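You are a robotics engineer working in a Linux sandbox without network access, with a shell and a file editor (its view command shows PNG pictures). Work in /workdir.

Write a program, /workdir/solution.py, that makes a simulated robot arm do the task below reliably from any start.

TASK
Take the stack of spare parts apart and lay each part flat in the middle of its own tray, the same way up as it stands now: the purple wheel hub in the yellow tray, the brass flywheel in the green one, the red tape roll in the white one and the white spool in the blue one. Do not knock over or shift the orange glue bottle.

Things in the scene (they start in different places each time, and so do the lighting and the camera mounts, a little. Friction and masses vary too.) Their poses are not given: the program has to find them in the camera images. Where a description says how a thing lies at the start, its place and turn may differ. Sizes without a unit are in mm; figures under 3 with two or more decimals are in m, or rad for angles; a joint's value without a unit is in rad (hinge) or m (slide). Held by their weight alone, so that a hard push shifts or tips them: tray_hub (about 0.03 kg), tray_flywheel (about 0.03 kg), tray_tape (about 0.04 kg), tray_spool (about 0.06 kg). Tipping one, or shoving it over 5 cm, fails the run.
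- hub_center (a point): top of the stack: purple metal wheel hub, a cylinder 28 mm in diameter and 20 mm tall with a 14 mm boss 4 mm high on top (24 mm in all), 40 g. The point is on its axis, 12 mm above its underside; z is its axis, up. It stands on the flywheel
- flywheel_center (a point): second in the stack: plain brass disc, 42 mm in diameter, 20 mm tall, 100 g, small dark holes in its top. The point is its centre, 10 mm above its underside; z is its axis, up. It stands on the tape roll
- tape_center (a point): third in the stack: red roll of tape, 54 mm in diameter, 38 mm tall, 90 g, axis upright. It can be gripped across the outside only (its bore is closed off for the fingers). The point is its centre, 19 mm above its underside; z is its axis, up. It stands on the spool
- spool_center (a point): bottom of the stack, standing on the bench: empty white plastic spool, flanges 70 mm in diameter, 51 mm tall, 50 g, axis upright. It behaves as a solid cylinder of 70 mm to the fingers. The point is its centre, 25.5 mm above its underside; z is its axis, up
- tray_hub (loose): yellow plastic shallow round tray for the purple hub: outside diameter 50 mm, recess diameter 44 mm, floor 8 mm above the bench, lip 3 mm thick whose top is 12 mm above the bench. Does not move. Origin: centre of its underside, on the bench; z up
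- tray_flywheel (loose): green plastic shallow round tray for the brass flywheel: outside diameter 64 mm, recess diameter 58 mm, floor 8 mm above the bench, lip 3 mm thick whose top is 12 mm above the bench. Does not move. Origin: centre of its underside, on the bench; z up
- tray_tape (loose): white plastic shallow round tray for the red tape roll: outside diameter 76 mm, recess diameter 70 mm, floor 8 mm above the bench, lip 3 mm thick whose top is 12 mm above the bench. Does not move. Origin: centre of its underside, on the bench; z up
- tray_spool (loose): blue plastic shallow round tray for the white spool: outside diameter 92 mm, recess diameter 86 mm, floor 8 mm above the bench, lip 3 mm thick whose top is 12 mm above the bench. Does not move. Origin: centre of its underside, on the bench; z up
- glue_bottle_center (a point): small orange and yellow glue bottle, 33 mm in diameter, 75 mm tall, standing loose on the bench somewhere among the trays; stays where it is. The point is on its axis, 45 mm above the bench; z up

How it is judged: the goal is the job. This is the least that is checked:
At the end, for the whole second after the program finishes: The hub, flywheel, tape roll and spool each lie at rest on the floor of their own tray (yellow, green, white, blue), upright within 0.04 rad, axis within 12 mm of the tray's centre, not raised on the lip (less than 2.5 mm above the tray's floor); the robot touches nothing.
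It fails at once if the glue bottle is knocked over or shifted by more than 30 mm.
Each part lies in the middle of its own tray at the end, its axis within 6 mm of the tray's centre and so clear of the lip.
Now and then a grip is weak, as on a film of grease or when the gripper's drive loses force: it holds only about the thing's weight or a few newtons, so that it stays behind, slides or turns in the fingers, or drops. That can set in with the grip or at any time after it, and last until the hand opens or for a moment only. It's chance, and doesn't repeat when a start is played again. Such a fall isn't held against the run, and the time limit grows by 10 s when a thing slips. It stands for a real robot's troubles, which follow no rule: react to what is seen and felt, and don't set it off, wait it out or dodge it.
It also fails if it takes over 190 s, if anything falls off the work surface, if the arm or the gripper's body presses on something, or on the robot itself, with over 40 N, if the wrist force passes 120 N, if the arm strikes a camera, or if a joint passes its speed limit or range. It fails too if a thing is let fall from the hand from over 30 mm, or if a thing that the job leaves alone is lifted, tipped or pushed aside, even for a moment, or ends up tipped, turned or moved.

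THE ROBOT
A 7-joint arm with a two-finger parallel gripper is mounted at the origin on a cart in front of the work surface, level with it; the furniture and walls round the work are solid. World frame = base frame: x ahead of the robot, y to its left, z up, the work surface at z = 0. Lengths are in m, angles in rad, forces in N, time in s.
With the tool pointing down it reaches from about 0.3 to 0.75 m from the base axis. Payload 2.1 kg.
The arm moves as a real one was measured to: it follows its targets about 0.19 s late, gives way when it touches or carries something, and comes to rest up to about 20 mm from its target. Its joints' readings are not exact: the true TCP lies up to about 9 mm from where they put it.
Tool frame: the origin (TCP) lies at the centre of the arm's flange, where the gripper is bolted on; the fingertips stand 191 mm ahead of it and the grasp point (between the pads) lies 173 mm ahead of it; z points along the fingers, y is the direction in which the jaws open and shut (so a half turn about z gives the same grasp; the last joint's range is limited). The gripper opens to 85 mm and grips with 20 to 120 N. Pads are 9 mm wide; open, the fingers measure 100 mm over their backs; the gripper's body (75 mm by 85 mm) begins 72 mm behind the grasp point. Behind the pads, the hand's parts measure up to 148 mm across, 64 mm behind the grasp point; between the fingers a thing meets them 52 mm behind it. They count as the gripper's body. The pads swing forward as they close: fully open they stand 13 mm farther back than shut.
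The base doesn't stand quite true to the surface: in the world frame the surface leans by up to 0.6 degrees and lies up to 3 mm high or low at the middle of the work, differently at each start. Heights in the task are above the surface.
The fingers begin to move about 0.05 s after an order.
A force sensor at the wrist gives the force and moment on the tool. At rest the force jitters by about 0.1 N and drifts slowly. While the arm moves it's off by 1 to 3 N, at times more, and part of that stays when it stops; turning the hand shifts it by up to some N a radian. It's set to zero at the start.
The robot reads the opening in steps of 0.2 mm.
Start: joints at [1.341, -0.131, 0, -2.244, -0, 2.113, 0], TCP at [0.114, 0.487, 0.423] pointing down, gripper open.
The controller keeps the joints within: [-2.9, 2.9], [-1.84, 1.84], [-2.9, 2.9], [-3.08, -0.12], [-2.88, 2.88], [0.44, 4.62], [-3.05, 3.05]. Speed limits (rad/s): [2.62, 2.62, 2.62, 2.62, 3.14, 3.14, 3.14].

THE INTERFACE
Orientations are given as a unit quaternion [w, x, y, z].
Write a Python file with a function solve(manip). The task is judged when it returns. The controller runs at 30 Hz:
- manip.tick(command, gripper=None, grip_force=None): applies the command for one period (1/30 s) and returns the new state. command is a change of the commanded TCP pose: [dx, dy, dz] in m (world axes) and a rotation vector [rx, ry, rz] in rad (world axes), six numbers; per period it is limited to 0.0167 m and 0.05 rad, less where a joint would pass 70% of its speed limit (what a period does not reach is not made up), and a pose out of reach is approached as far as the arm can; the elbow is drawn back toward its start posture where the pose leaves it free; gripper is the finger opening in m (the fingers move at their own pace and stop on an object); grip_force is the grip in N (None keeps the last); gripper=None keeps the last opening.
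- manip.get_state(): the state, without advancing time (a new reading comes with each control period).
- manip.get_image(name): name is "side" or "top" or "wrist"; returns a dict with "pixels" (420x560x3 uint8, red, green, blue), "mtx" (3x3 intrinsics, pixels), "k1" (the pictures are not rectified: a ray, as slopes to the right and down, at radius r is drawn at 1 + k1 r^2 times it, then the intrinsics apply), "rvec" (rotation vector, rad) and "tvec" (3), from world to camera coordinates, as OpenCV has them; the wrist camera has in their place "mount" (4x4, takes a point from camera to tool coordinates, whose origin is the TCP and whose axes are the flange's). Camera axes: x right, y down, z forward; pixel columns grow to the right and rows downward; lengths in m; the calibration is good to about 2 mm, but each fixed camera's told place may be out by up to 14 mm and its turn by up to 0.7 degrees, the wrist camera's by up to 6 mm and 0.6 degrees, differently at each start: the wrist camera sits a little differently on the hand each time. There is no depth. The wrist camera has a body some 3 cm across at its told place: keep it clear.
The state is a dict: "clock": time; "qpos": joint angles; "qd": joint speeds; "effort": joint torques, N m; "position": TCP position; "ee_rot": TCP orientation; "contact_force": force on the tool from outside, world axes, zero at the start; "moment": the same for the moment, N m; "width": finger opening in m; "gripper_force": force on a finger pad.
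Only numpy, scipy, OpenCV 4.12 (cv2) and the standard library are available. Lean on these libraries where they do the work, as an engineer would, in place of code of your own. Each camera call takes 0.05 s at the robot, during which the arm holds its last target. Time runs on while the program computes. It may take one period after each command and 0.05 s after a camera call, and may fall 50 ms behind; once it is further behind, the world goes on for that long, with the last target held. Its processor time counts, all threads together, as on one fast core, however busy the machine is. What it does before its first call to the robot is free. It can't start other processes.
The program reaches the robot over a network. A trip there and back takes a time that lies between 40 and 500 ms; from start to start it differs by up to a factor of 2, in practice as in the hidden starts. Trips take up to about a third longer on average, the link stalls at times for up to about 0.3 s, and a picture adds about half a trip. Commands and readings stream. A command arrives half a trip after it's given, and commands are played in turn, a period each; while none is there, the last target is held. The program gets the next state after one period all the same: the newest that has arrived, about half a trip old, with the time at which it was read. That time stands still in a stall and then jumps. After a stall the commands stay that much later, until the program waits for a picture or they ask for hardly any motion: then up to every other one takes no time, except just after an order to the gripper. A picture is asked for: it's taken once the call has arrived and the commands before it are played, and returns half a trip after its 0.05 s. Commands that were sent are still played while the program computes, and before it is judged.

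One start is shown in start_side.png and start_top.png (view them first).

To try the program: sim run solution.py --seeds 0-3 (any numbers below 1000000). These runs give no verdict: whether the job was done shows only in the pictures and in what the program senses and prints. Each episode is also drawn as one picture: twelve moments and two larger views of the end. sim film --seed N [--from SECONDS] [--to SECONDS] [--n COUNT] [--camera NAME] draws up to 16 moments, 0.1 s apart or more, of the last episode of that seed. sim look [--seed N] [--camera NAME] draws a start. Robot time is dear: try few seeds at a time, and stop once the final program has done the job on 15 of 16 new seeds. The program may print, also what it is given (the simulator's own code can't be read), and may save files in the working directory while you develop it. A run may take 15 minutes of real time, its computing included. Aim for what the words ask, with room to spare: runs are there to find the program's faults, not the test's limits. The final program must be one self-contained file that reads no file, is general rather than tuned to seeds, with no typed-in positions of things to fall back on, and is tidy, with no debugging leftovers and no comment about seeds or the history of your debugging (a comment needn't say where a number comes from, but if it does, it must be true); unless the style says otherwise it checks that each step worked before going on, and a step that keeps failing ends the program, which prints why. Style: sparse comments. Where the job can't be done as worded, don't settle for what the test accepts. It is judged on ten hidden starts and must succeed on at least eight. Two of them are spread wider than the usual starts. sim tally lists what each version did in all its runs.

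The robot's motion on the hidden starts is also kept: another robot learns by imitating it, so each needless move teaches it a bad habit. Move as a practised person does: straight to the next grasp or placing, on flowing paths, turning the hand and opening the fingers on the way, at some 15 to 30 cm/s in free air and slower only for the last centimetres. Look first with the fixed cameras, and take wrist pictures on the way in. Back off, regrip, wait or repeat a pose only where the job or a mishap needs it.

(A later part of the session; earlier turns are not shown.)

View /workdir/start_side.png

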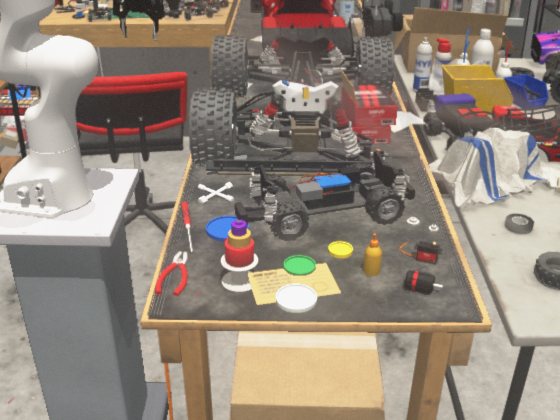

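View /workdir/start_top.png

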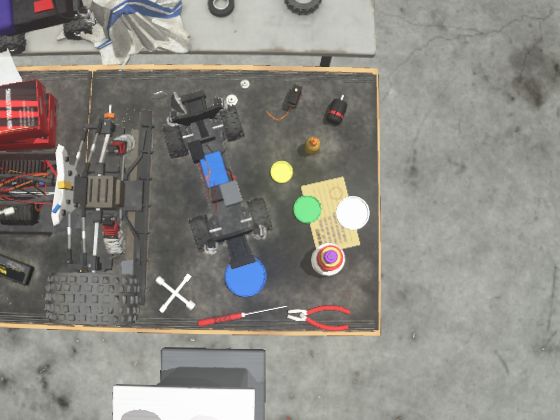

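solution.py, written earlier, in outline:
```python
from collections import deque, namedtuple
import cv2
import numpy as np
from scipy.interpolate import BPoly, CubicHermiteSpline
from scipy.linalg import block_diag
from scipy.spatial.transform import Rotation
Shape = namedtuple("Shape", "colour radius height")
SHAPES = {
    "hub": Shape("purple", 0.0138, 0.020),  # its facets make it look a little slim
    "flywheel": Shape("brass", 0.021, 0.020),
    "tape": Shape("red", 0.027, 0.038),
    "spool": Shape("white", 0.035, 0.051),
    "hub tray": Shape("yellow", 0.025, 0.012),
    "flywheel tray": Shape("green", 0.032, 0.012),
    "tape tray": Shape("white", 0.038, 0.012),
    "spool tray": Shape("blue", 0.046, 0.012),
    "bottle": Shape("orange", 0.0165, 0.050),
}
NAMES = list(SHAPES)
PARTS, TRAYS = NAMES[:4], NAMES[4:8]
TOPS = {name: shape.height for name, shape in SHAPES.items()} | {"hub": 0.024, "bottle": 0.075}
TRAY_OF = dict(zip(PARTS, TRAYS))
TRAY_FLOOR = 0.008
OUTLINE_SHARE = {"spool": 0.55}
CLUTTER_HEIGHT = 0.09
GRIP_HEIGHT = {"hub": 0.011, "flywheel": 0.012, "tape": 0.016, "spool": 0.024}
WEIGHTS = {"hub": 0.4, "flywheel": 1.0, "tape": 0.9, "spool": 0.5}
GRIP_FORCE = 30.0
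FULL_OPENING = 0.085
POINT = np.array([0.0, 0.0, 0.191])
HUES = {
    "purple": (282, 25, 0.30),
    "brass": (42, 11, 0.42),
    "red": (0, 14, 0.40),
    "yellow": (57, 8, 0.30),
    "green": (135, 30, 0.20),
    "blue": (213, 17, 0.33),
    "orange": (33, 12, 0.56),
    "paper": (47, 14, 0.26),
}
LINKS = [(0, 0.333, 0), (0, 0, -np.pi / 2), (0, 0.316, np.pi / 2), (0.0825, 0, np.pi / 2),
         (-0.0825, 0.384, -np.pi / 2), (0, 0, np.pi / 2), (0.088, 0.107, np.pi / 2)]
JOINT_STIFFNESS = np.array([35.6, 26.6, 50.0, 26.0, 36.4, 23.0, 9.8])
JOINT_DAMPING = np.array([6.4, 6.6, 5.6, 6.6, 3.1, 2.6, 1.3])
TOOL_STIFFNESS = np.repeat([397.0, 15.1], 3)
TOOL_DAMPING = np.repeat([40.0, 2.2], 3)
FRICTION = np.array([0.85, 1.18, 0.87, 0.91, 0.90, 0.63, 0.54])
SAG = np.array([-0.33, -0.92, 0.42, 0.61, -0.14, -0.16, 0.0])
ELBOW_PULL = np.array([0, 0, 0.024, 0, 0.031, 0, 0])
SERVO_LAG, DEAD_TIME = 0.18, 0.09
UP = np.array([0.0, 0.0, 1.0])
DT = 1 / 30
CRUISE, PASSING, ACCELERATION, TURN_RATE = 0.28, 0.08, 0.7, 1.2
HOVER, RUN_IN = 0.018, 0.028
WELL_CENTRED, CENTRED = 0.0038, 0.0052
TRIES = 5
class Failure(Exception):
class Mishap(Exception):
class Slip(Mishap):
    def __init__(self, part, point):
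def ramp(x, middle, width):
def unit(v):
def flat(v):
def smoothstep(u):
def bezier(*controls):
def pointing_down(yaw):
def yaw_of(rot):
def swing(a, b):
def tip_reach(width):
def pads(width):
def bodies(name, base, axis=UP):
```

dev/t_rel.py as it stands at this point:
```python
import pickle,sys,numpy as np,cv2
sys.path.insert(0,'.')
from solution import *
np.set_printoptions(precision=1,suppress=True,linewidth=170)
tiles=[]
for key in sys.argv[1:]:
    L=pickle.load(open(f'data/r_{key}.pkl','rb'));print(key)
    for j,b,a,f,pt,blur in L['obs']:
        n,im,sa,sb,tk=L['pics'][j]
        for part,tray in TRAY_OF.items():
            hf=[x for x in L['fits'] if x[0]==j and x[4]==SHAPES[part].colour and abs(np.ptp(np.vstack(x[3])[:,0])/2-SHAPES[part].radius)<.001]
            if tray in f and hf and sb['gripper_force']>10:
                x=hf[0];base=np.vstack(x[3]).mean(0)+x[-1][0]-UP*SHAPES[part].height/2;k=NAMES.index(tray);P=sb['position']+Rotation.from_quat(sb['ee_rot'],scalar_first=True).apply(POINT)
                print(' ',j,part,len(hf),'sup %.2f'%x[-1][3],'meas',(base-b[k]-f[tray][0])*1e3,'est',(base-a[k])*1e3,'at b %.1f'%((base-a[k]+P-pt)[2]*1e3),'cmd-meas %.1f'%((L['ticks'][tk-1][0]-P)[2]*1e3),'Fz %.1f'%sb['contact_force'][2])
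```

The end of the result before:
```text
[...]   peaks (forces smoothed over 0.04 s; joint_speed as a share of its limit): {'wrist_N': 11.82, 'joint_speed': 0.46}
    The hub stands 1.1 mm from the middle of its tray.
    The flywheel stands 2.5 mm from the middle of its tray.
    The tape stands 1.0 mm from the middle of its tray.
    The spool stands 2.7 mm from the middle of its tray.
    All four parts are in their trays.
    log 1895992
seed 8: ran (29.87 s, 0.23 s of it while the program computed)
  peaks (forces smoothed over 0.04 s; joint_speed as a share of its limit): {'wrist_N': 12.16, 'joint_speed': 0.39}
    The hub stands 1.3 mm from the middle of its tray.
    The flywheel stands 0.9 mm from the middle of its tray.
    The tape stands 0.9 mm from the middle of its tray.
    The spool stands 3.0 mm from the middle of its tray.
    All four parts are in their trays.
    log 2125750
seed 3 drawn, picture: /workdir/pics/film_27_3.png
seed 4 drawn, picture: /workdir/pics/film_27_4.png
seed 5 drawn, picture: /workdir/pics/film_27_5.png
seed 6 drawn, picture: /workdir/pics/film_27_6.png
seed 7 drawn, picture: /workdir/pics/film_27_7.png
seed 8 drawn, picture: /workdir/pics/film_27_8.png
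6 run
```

```bash
cd /workdir; cat > dev/ends.py <<'E'
import cv2,sys,numpy as np
T=[]
for f in sys.argv[1:]:
    I=cv2.imread(f);a=cv2.resize(I[675:,:600],(400,300));b=cv2.resize(I[675+90:675+350,600+190:600+450],(300,300),interpolation=cv2.INTER_CUBIC);t=np.hstack([a,b]);cv2.putText(t,f[5:-4],(100,14),0,.5,(0,255,255));T.append(t)
while len(T)%3:T.append(T[0]*0)
cv2.imwrite('m3.png',np.vstack([np.hstack(T[i:i+3]) for i in range(0,len(T),3)]))
E
python3 dev/ends.py pics/film_27_*; python3 dev/t_rel.py 2131403 2156107 2086774 1944171 1895992 2125750 | awk 'NF<3 || $0!~/at b [34][0-9]/'; python3 dev/show.py 2156107 > /dev/null
```

View /workdir/m3.png

View /workdir/m.png

```text
2131403
  6 hub 1 sup 0.71 meas [-0.6 -1.5  5.8] est [-0.7 -1.3  7.5] at b 5.3 cmd-meas -2.2 Fz -0.2
  9 flywheel 1 sup 0.80 meas [-0.5 -1.3  7.2] est [-0.6 -1.1  7.8] at b 6.4 cmd-meas -1.5 Fz -0.2
  12 tape 1 sup 0.88 meas [ 1.4 -3.   7.7] est [ 1.  -2.6  8.9] at b 9.0 cmd-meas -5.0 Fz 0.7
  13 tape 1 sup 0.88 meas [ 2.1 -3.3  7.3] est [ 1.9 -3.2  8.2] at b 8.2 cmd-meas -7.7 Fz 3.7
  14 tape 1 sup 0.89 meas [ 2.  -3.4  7.5] est [ 1.9 -3.4  8.3] at b 8.3 cmd-meas 6.1 Fz -1.2
  15 tape 1 sup 0.90 meas [ 1.4 -1.4  7.6] est [ 1.3 -1.4  7.6] at b 7.8 cmd-meas -2.8 Fz 4.3
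  18 spool 1 sup 0.39 meas [ 0.8 -0.9  6.8] est [ 0.5 -0.6  8.1] at b 7.1 cmd-meas -3.3 Fz -0.4
2156107
  6 hub 1 sup 0.94 meas [ 2.2 -0.2 -3.8] est [ 0.5 -0.8  3.4] at b 2.1 cmd-meas -1.5 Fz -0.0
  9 flywheel 1 sup 0.87 meas [-2.3 -3.1  8.9] est [-2.  -2.8  8.5] at b 6.4 cmd-meas -1.5 Fz -0.8
  12 tape 1 sup 0.87 meas [ 0.4 -0.7  5.9] est [ 0.1 -0.6  8. ] at b 6.5 cmd-meas -2.7 Fz -0.3
  15 spool 1 sup 0.52 meas [-0.1 -0.9  8.1] est [-0.1 -0.9  8.9] at b 7.1 cmd-meas -3.2 Fz 0.1
2086774
  6 hub 1 sup 0.92 meas [-4.5  1.6 16. ] est [-2.7  0.5 11.6] at b 10.2 cmd-meas -2.4 Fz -0.4
  7 hub 1 sup 0.91 meas [-2.3  1.2 14.8] est [-1.5  0.6 11.3] at b 11.3 cmd-meas -4.9 Fz 4.4
  8 hub 1 sup 0.94 meas [ 0.6 -0.8  4.1] est [-0.6  0.   9.6] at b 9.5 cmd-meas -6.3 Fz 6.5
  11 flywheel 1 sup 0.80 meas [ 0.6 -1.8  7.3] est [ 0.4 -1.4  8.5] at b 7.7 cmd-meas -3.3 Fz 9.4
  14 tape 1 sup 0.89 meas [ 0.6 -3.2  3. ] est [ 0.  -2.6  7.2] at b 7.7 cmd-meas -5.6 Fz 2.8
  17 spool 1 sup 0.52 meas [-0.  -0.1  7. ] est [-0.1  0.1  8.1] at b 6.9 cmd-meas -3.0 Fz -0.3
1944171
  6 hub 1 sup 0.87 meas [-0.3 -1.9  9.8] est [-0.2 -1.7  9.6] at b 5.4 cmd-meas -0.8 Fz -0.5
  9 flywheel 1 sup 0.82 meas [ 0.2 -0.9  7.8] est [ 0.3 -0.8  8.3] at b 6.2 cmd-meas -2.0 Fz -0.3
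  12 tape 1 sup 0.77 meas [ 0.8 -1.1 -0.2] est [-0.4 -1.5  5.5] at b 4.9 cmd-meas -3.4 Fz 11.1
  15 spool 1 sup 0.60 meas [-0.  -0.8  8.5] est [ 0.1 -0.7  8.9] at b 6.9 cmd-meas -2.5 Fz 0.1
1895992
  9 flywheel 1 sup 0.87 meas [-0.7 -2.4  7. ] est [-0.6 -1.9  7.9] at b 5.6 cmd-meas -1.3 Fz 0.4
  12 tape 1 sup 0.86 meas [ 0.1 -0.7  7.1] est [ 0.  -0.3  8.6] at b 7.4 cmd-meas -3.6 Fz 1.6
  15 spool 1 sup 0.54 meas [ 0.8 -3.8  7.8] est [ 0.6 -3.4  8.4] at b 7.9 cmd-meas -3.8 Fz 1.9
  16 spool 1 sup 0.54 meas [ 1.3 -2.2  7.3] est [ 1.2 -2.1  7.7] at b 7.8 cmd-meas -2.9 Fz 3.1
2125750
  6 hub 1 sup 0.98 meas [ 1.7 -1.2 -2.8] est [-0.5 -1.2  5.4] at b 2.5 cmd-meas -1.8 Fz 0.0
  9 flywheel 1 sup 0.92 meas [-0.6 -0.5  7.8] est [-0.6 -0.3  8.6] at b 6.1 cmd-meas -2.0 Fz -1.1
  12 tape 1 sup 0.83 meas [-1.  -0.6  5.2] est [-1.2 -0.5  8.4] at b 7.2 cmd-meas -4.1 Fz 2.4
  15 spool 1 sup 0.46 meas [ 2.5 -0.8  7.3] est [ 2.1 -0.4  8.4] at b 7.4 cmd-meas -3.1 Fz 5.4
```

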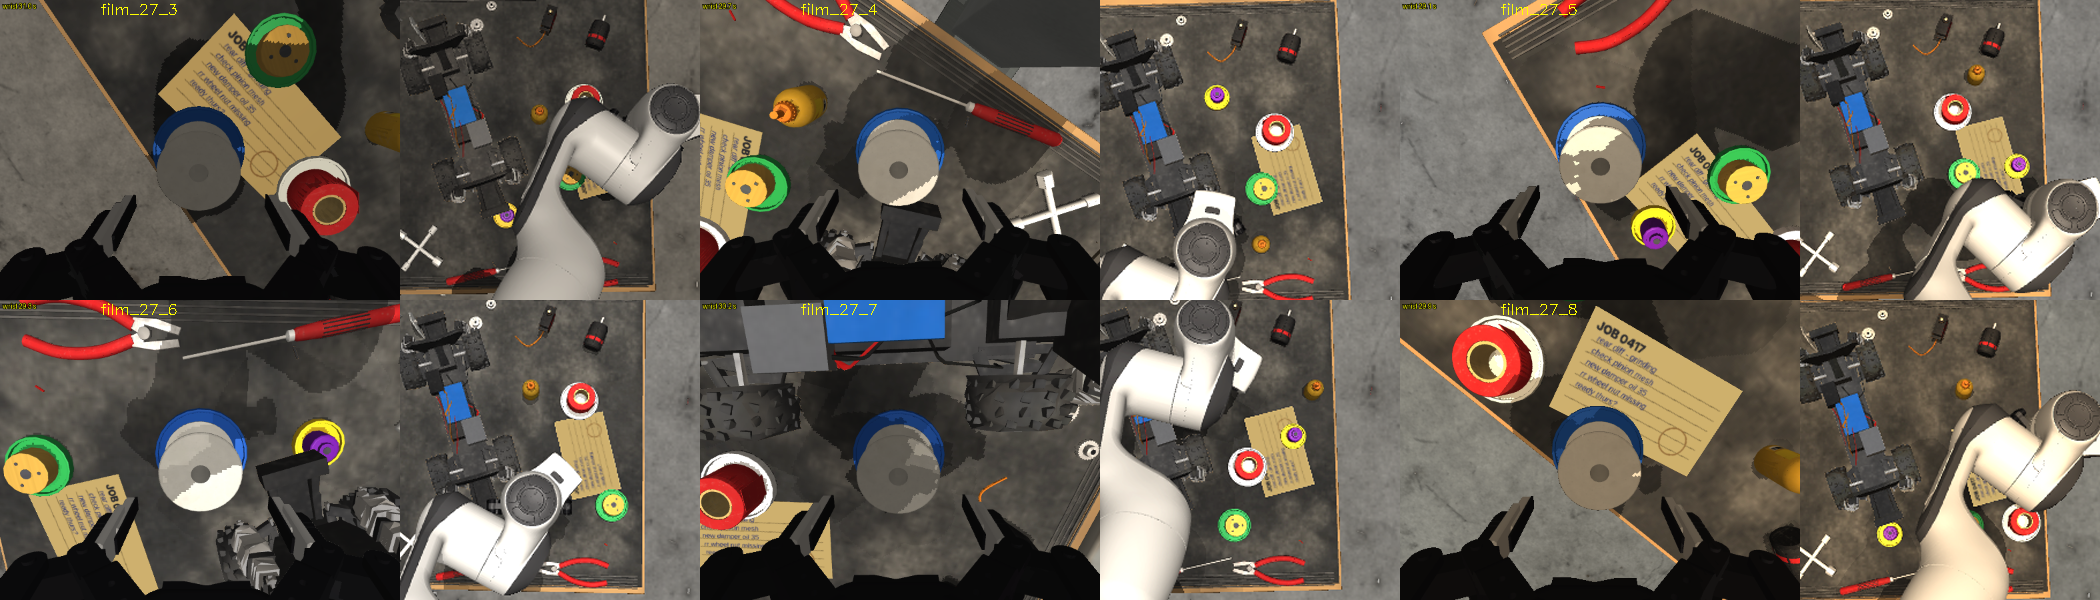

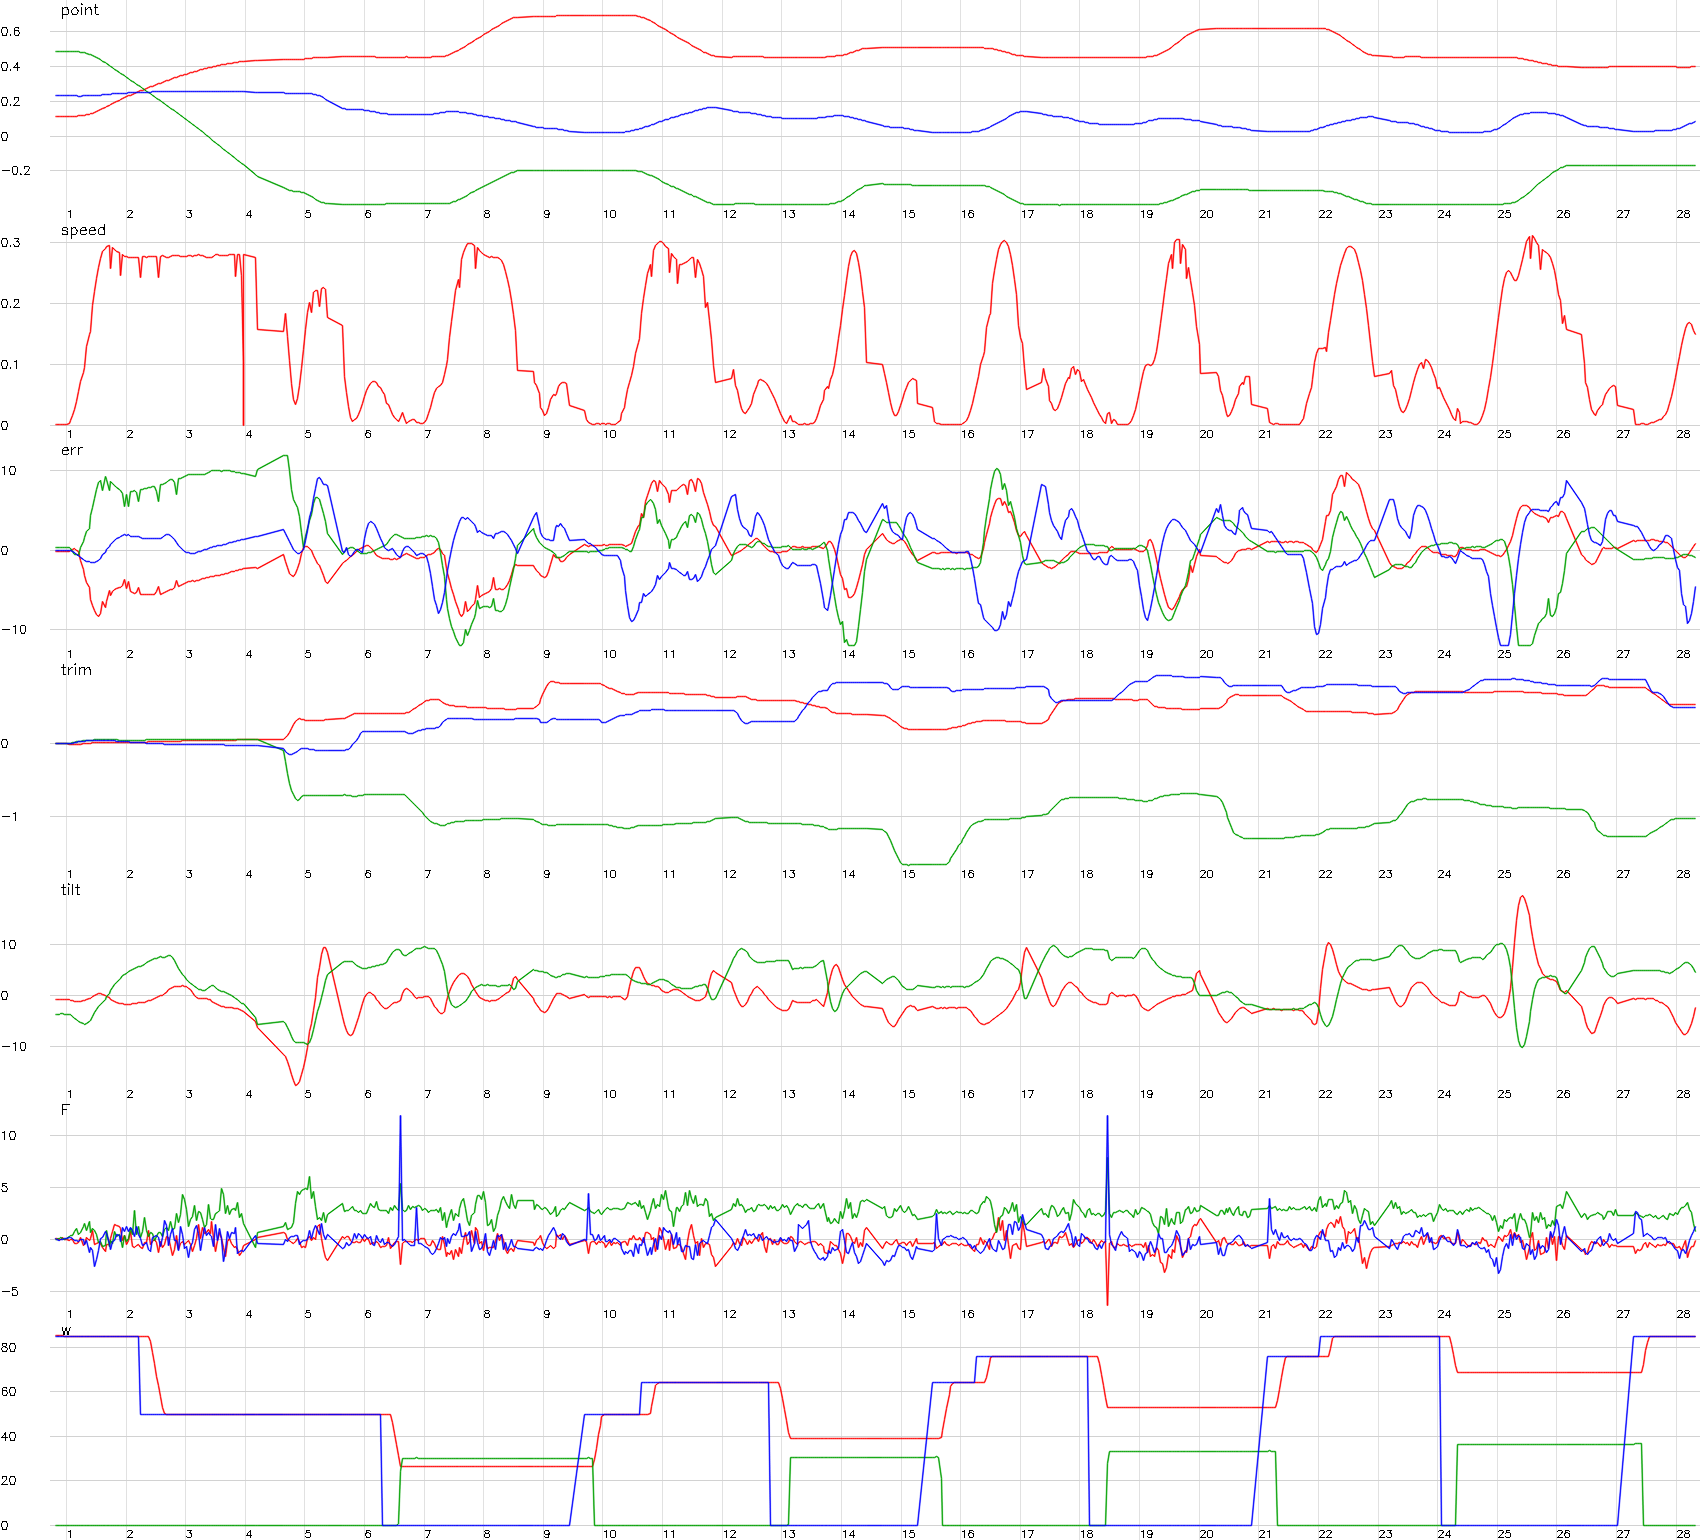

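```bash
cd /workdir; cat > dev/zoom.py <<'E'
import pickle,sys,numpy as np,cv2
sys.path.insert(0,'.')
from solution import *
tiles=[]
for a in sys.argv[1:]:
    key,i=a.split(':');i=int(i);L=pickle.load(open(f'data/r_{key}.pkl','rb'));im=L['pics'][i][1]
    I=cv2.resize(im['pixels'][...,::-1],None,fx=3,fy=3,interpolation=cv2.INTER_NEAREST);cs=[]
    for j,rv,tv,pieces,col,ar,kw,f in L['fits']:
        if j!=i: continue
        r=Rotation.from_rotvec(rv).inv();v=View(im,r,-r.apply(tv));pv=np.vstack(pieces).mean(0);f=v.fit(pieces,col,*ar,**kw);print(a,col,round(f[3],2),(f[0]*1e3).round(1))
        for body in pieces:
            for p in v.project(v.outline(f[1].apply(body-pv)+pv+f[0],60)[0]): cv2.circle(I,tuple(((p+.5)*3).astype(int)),1,(0,255,0) if f[3]>.25 else (0,0,255),-1)
    I=I[510:1110,540:1140].copy();cv2.putText(I,a,(5,15),0,.5,(0,255,255));tiles.append(I)
while len(tiles)%3: tiles.append(tiles[0]*0)
cv2.imwrite('m2.png',np.vstack([np.hstack(tiles[i:i+3]) for i in range(0,len(tiles),3)]))
E
python3 dev/zoom.py 2156107:6 2086774:6 2125750:6 1944171:12 1895992:6 1895992:5 2086774:14 2131403:6 2131403:18
```

View /workdir/m2.png

```text
2156107:6 purple 0.94 [-0. -0. -0.]
2156107:6 yellow 0.43 [-2.1  0.  11.6]
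2156107:6 white 0.43 [  4.9  -9.1 -13. ]
2086774:6 purple 0.92 [ 0.2 -0.2 -0.6]
2086774:6 yellow 0.48 [ 4.6 -2.5 -7.9]
2086774:6 orange 0.0 [0. 0. 0.]
2125750:6 purple 0.98 [-0.1  0.   0.2]
2125750:6 yellow 0.43 [-1.4  1.1 12.7]
1944171:12 red 0.77 [0. 0. 0.]
1944171:12 white 0.37 [-1.5  0.3  9.2]
1895992:6 purple 0.96 [ 0.2 -0.1 -0.5]
1895992:6 yellow 0.22 [-0.6  1.3  3.4]
1895992:6 orange 0.12 [ 6.5 -0.5  5. ]
1895992:5 purple 0.93 [ 0.2 -0.3 -0.8]
1895992:5 yellow 0.54 [-0.8 -0.1 -0.8]
1895992:5 orange 0.41 [ 9.9 -5.1 -6.5]
2086774:14 red 0.89 [-0.1  0.1  0.4]
2086774:14 white 0.39 [-0.5  1.4  7.4]
2086774:14 orange 0.21 [5.6 2.  2.8]
2131403:6 purple 0.71 [ 0.2  0.1 -0.2]
2131403:6 yellow 0.56 [1.3 1.2 3.4]
2131403:18 white 0.39 [-0. -0.  0.]
2131403:18 blue 0.51 [-0.8  1.1  2.6]
```

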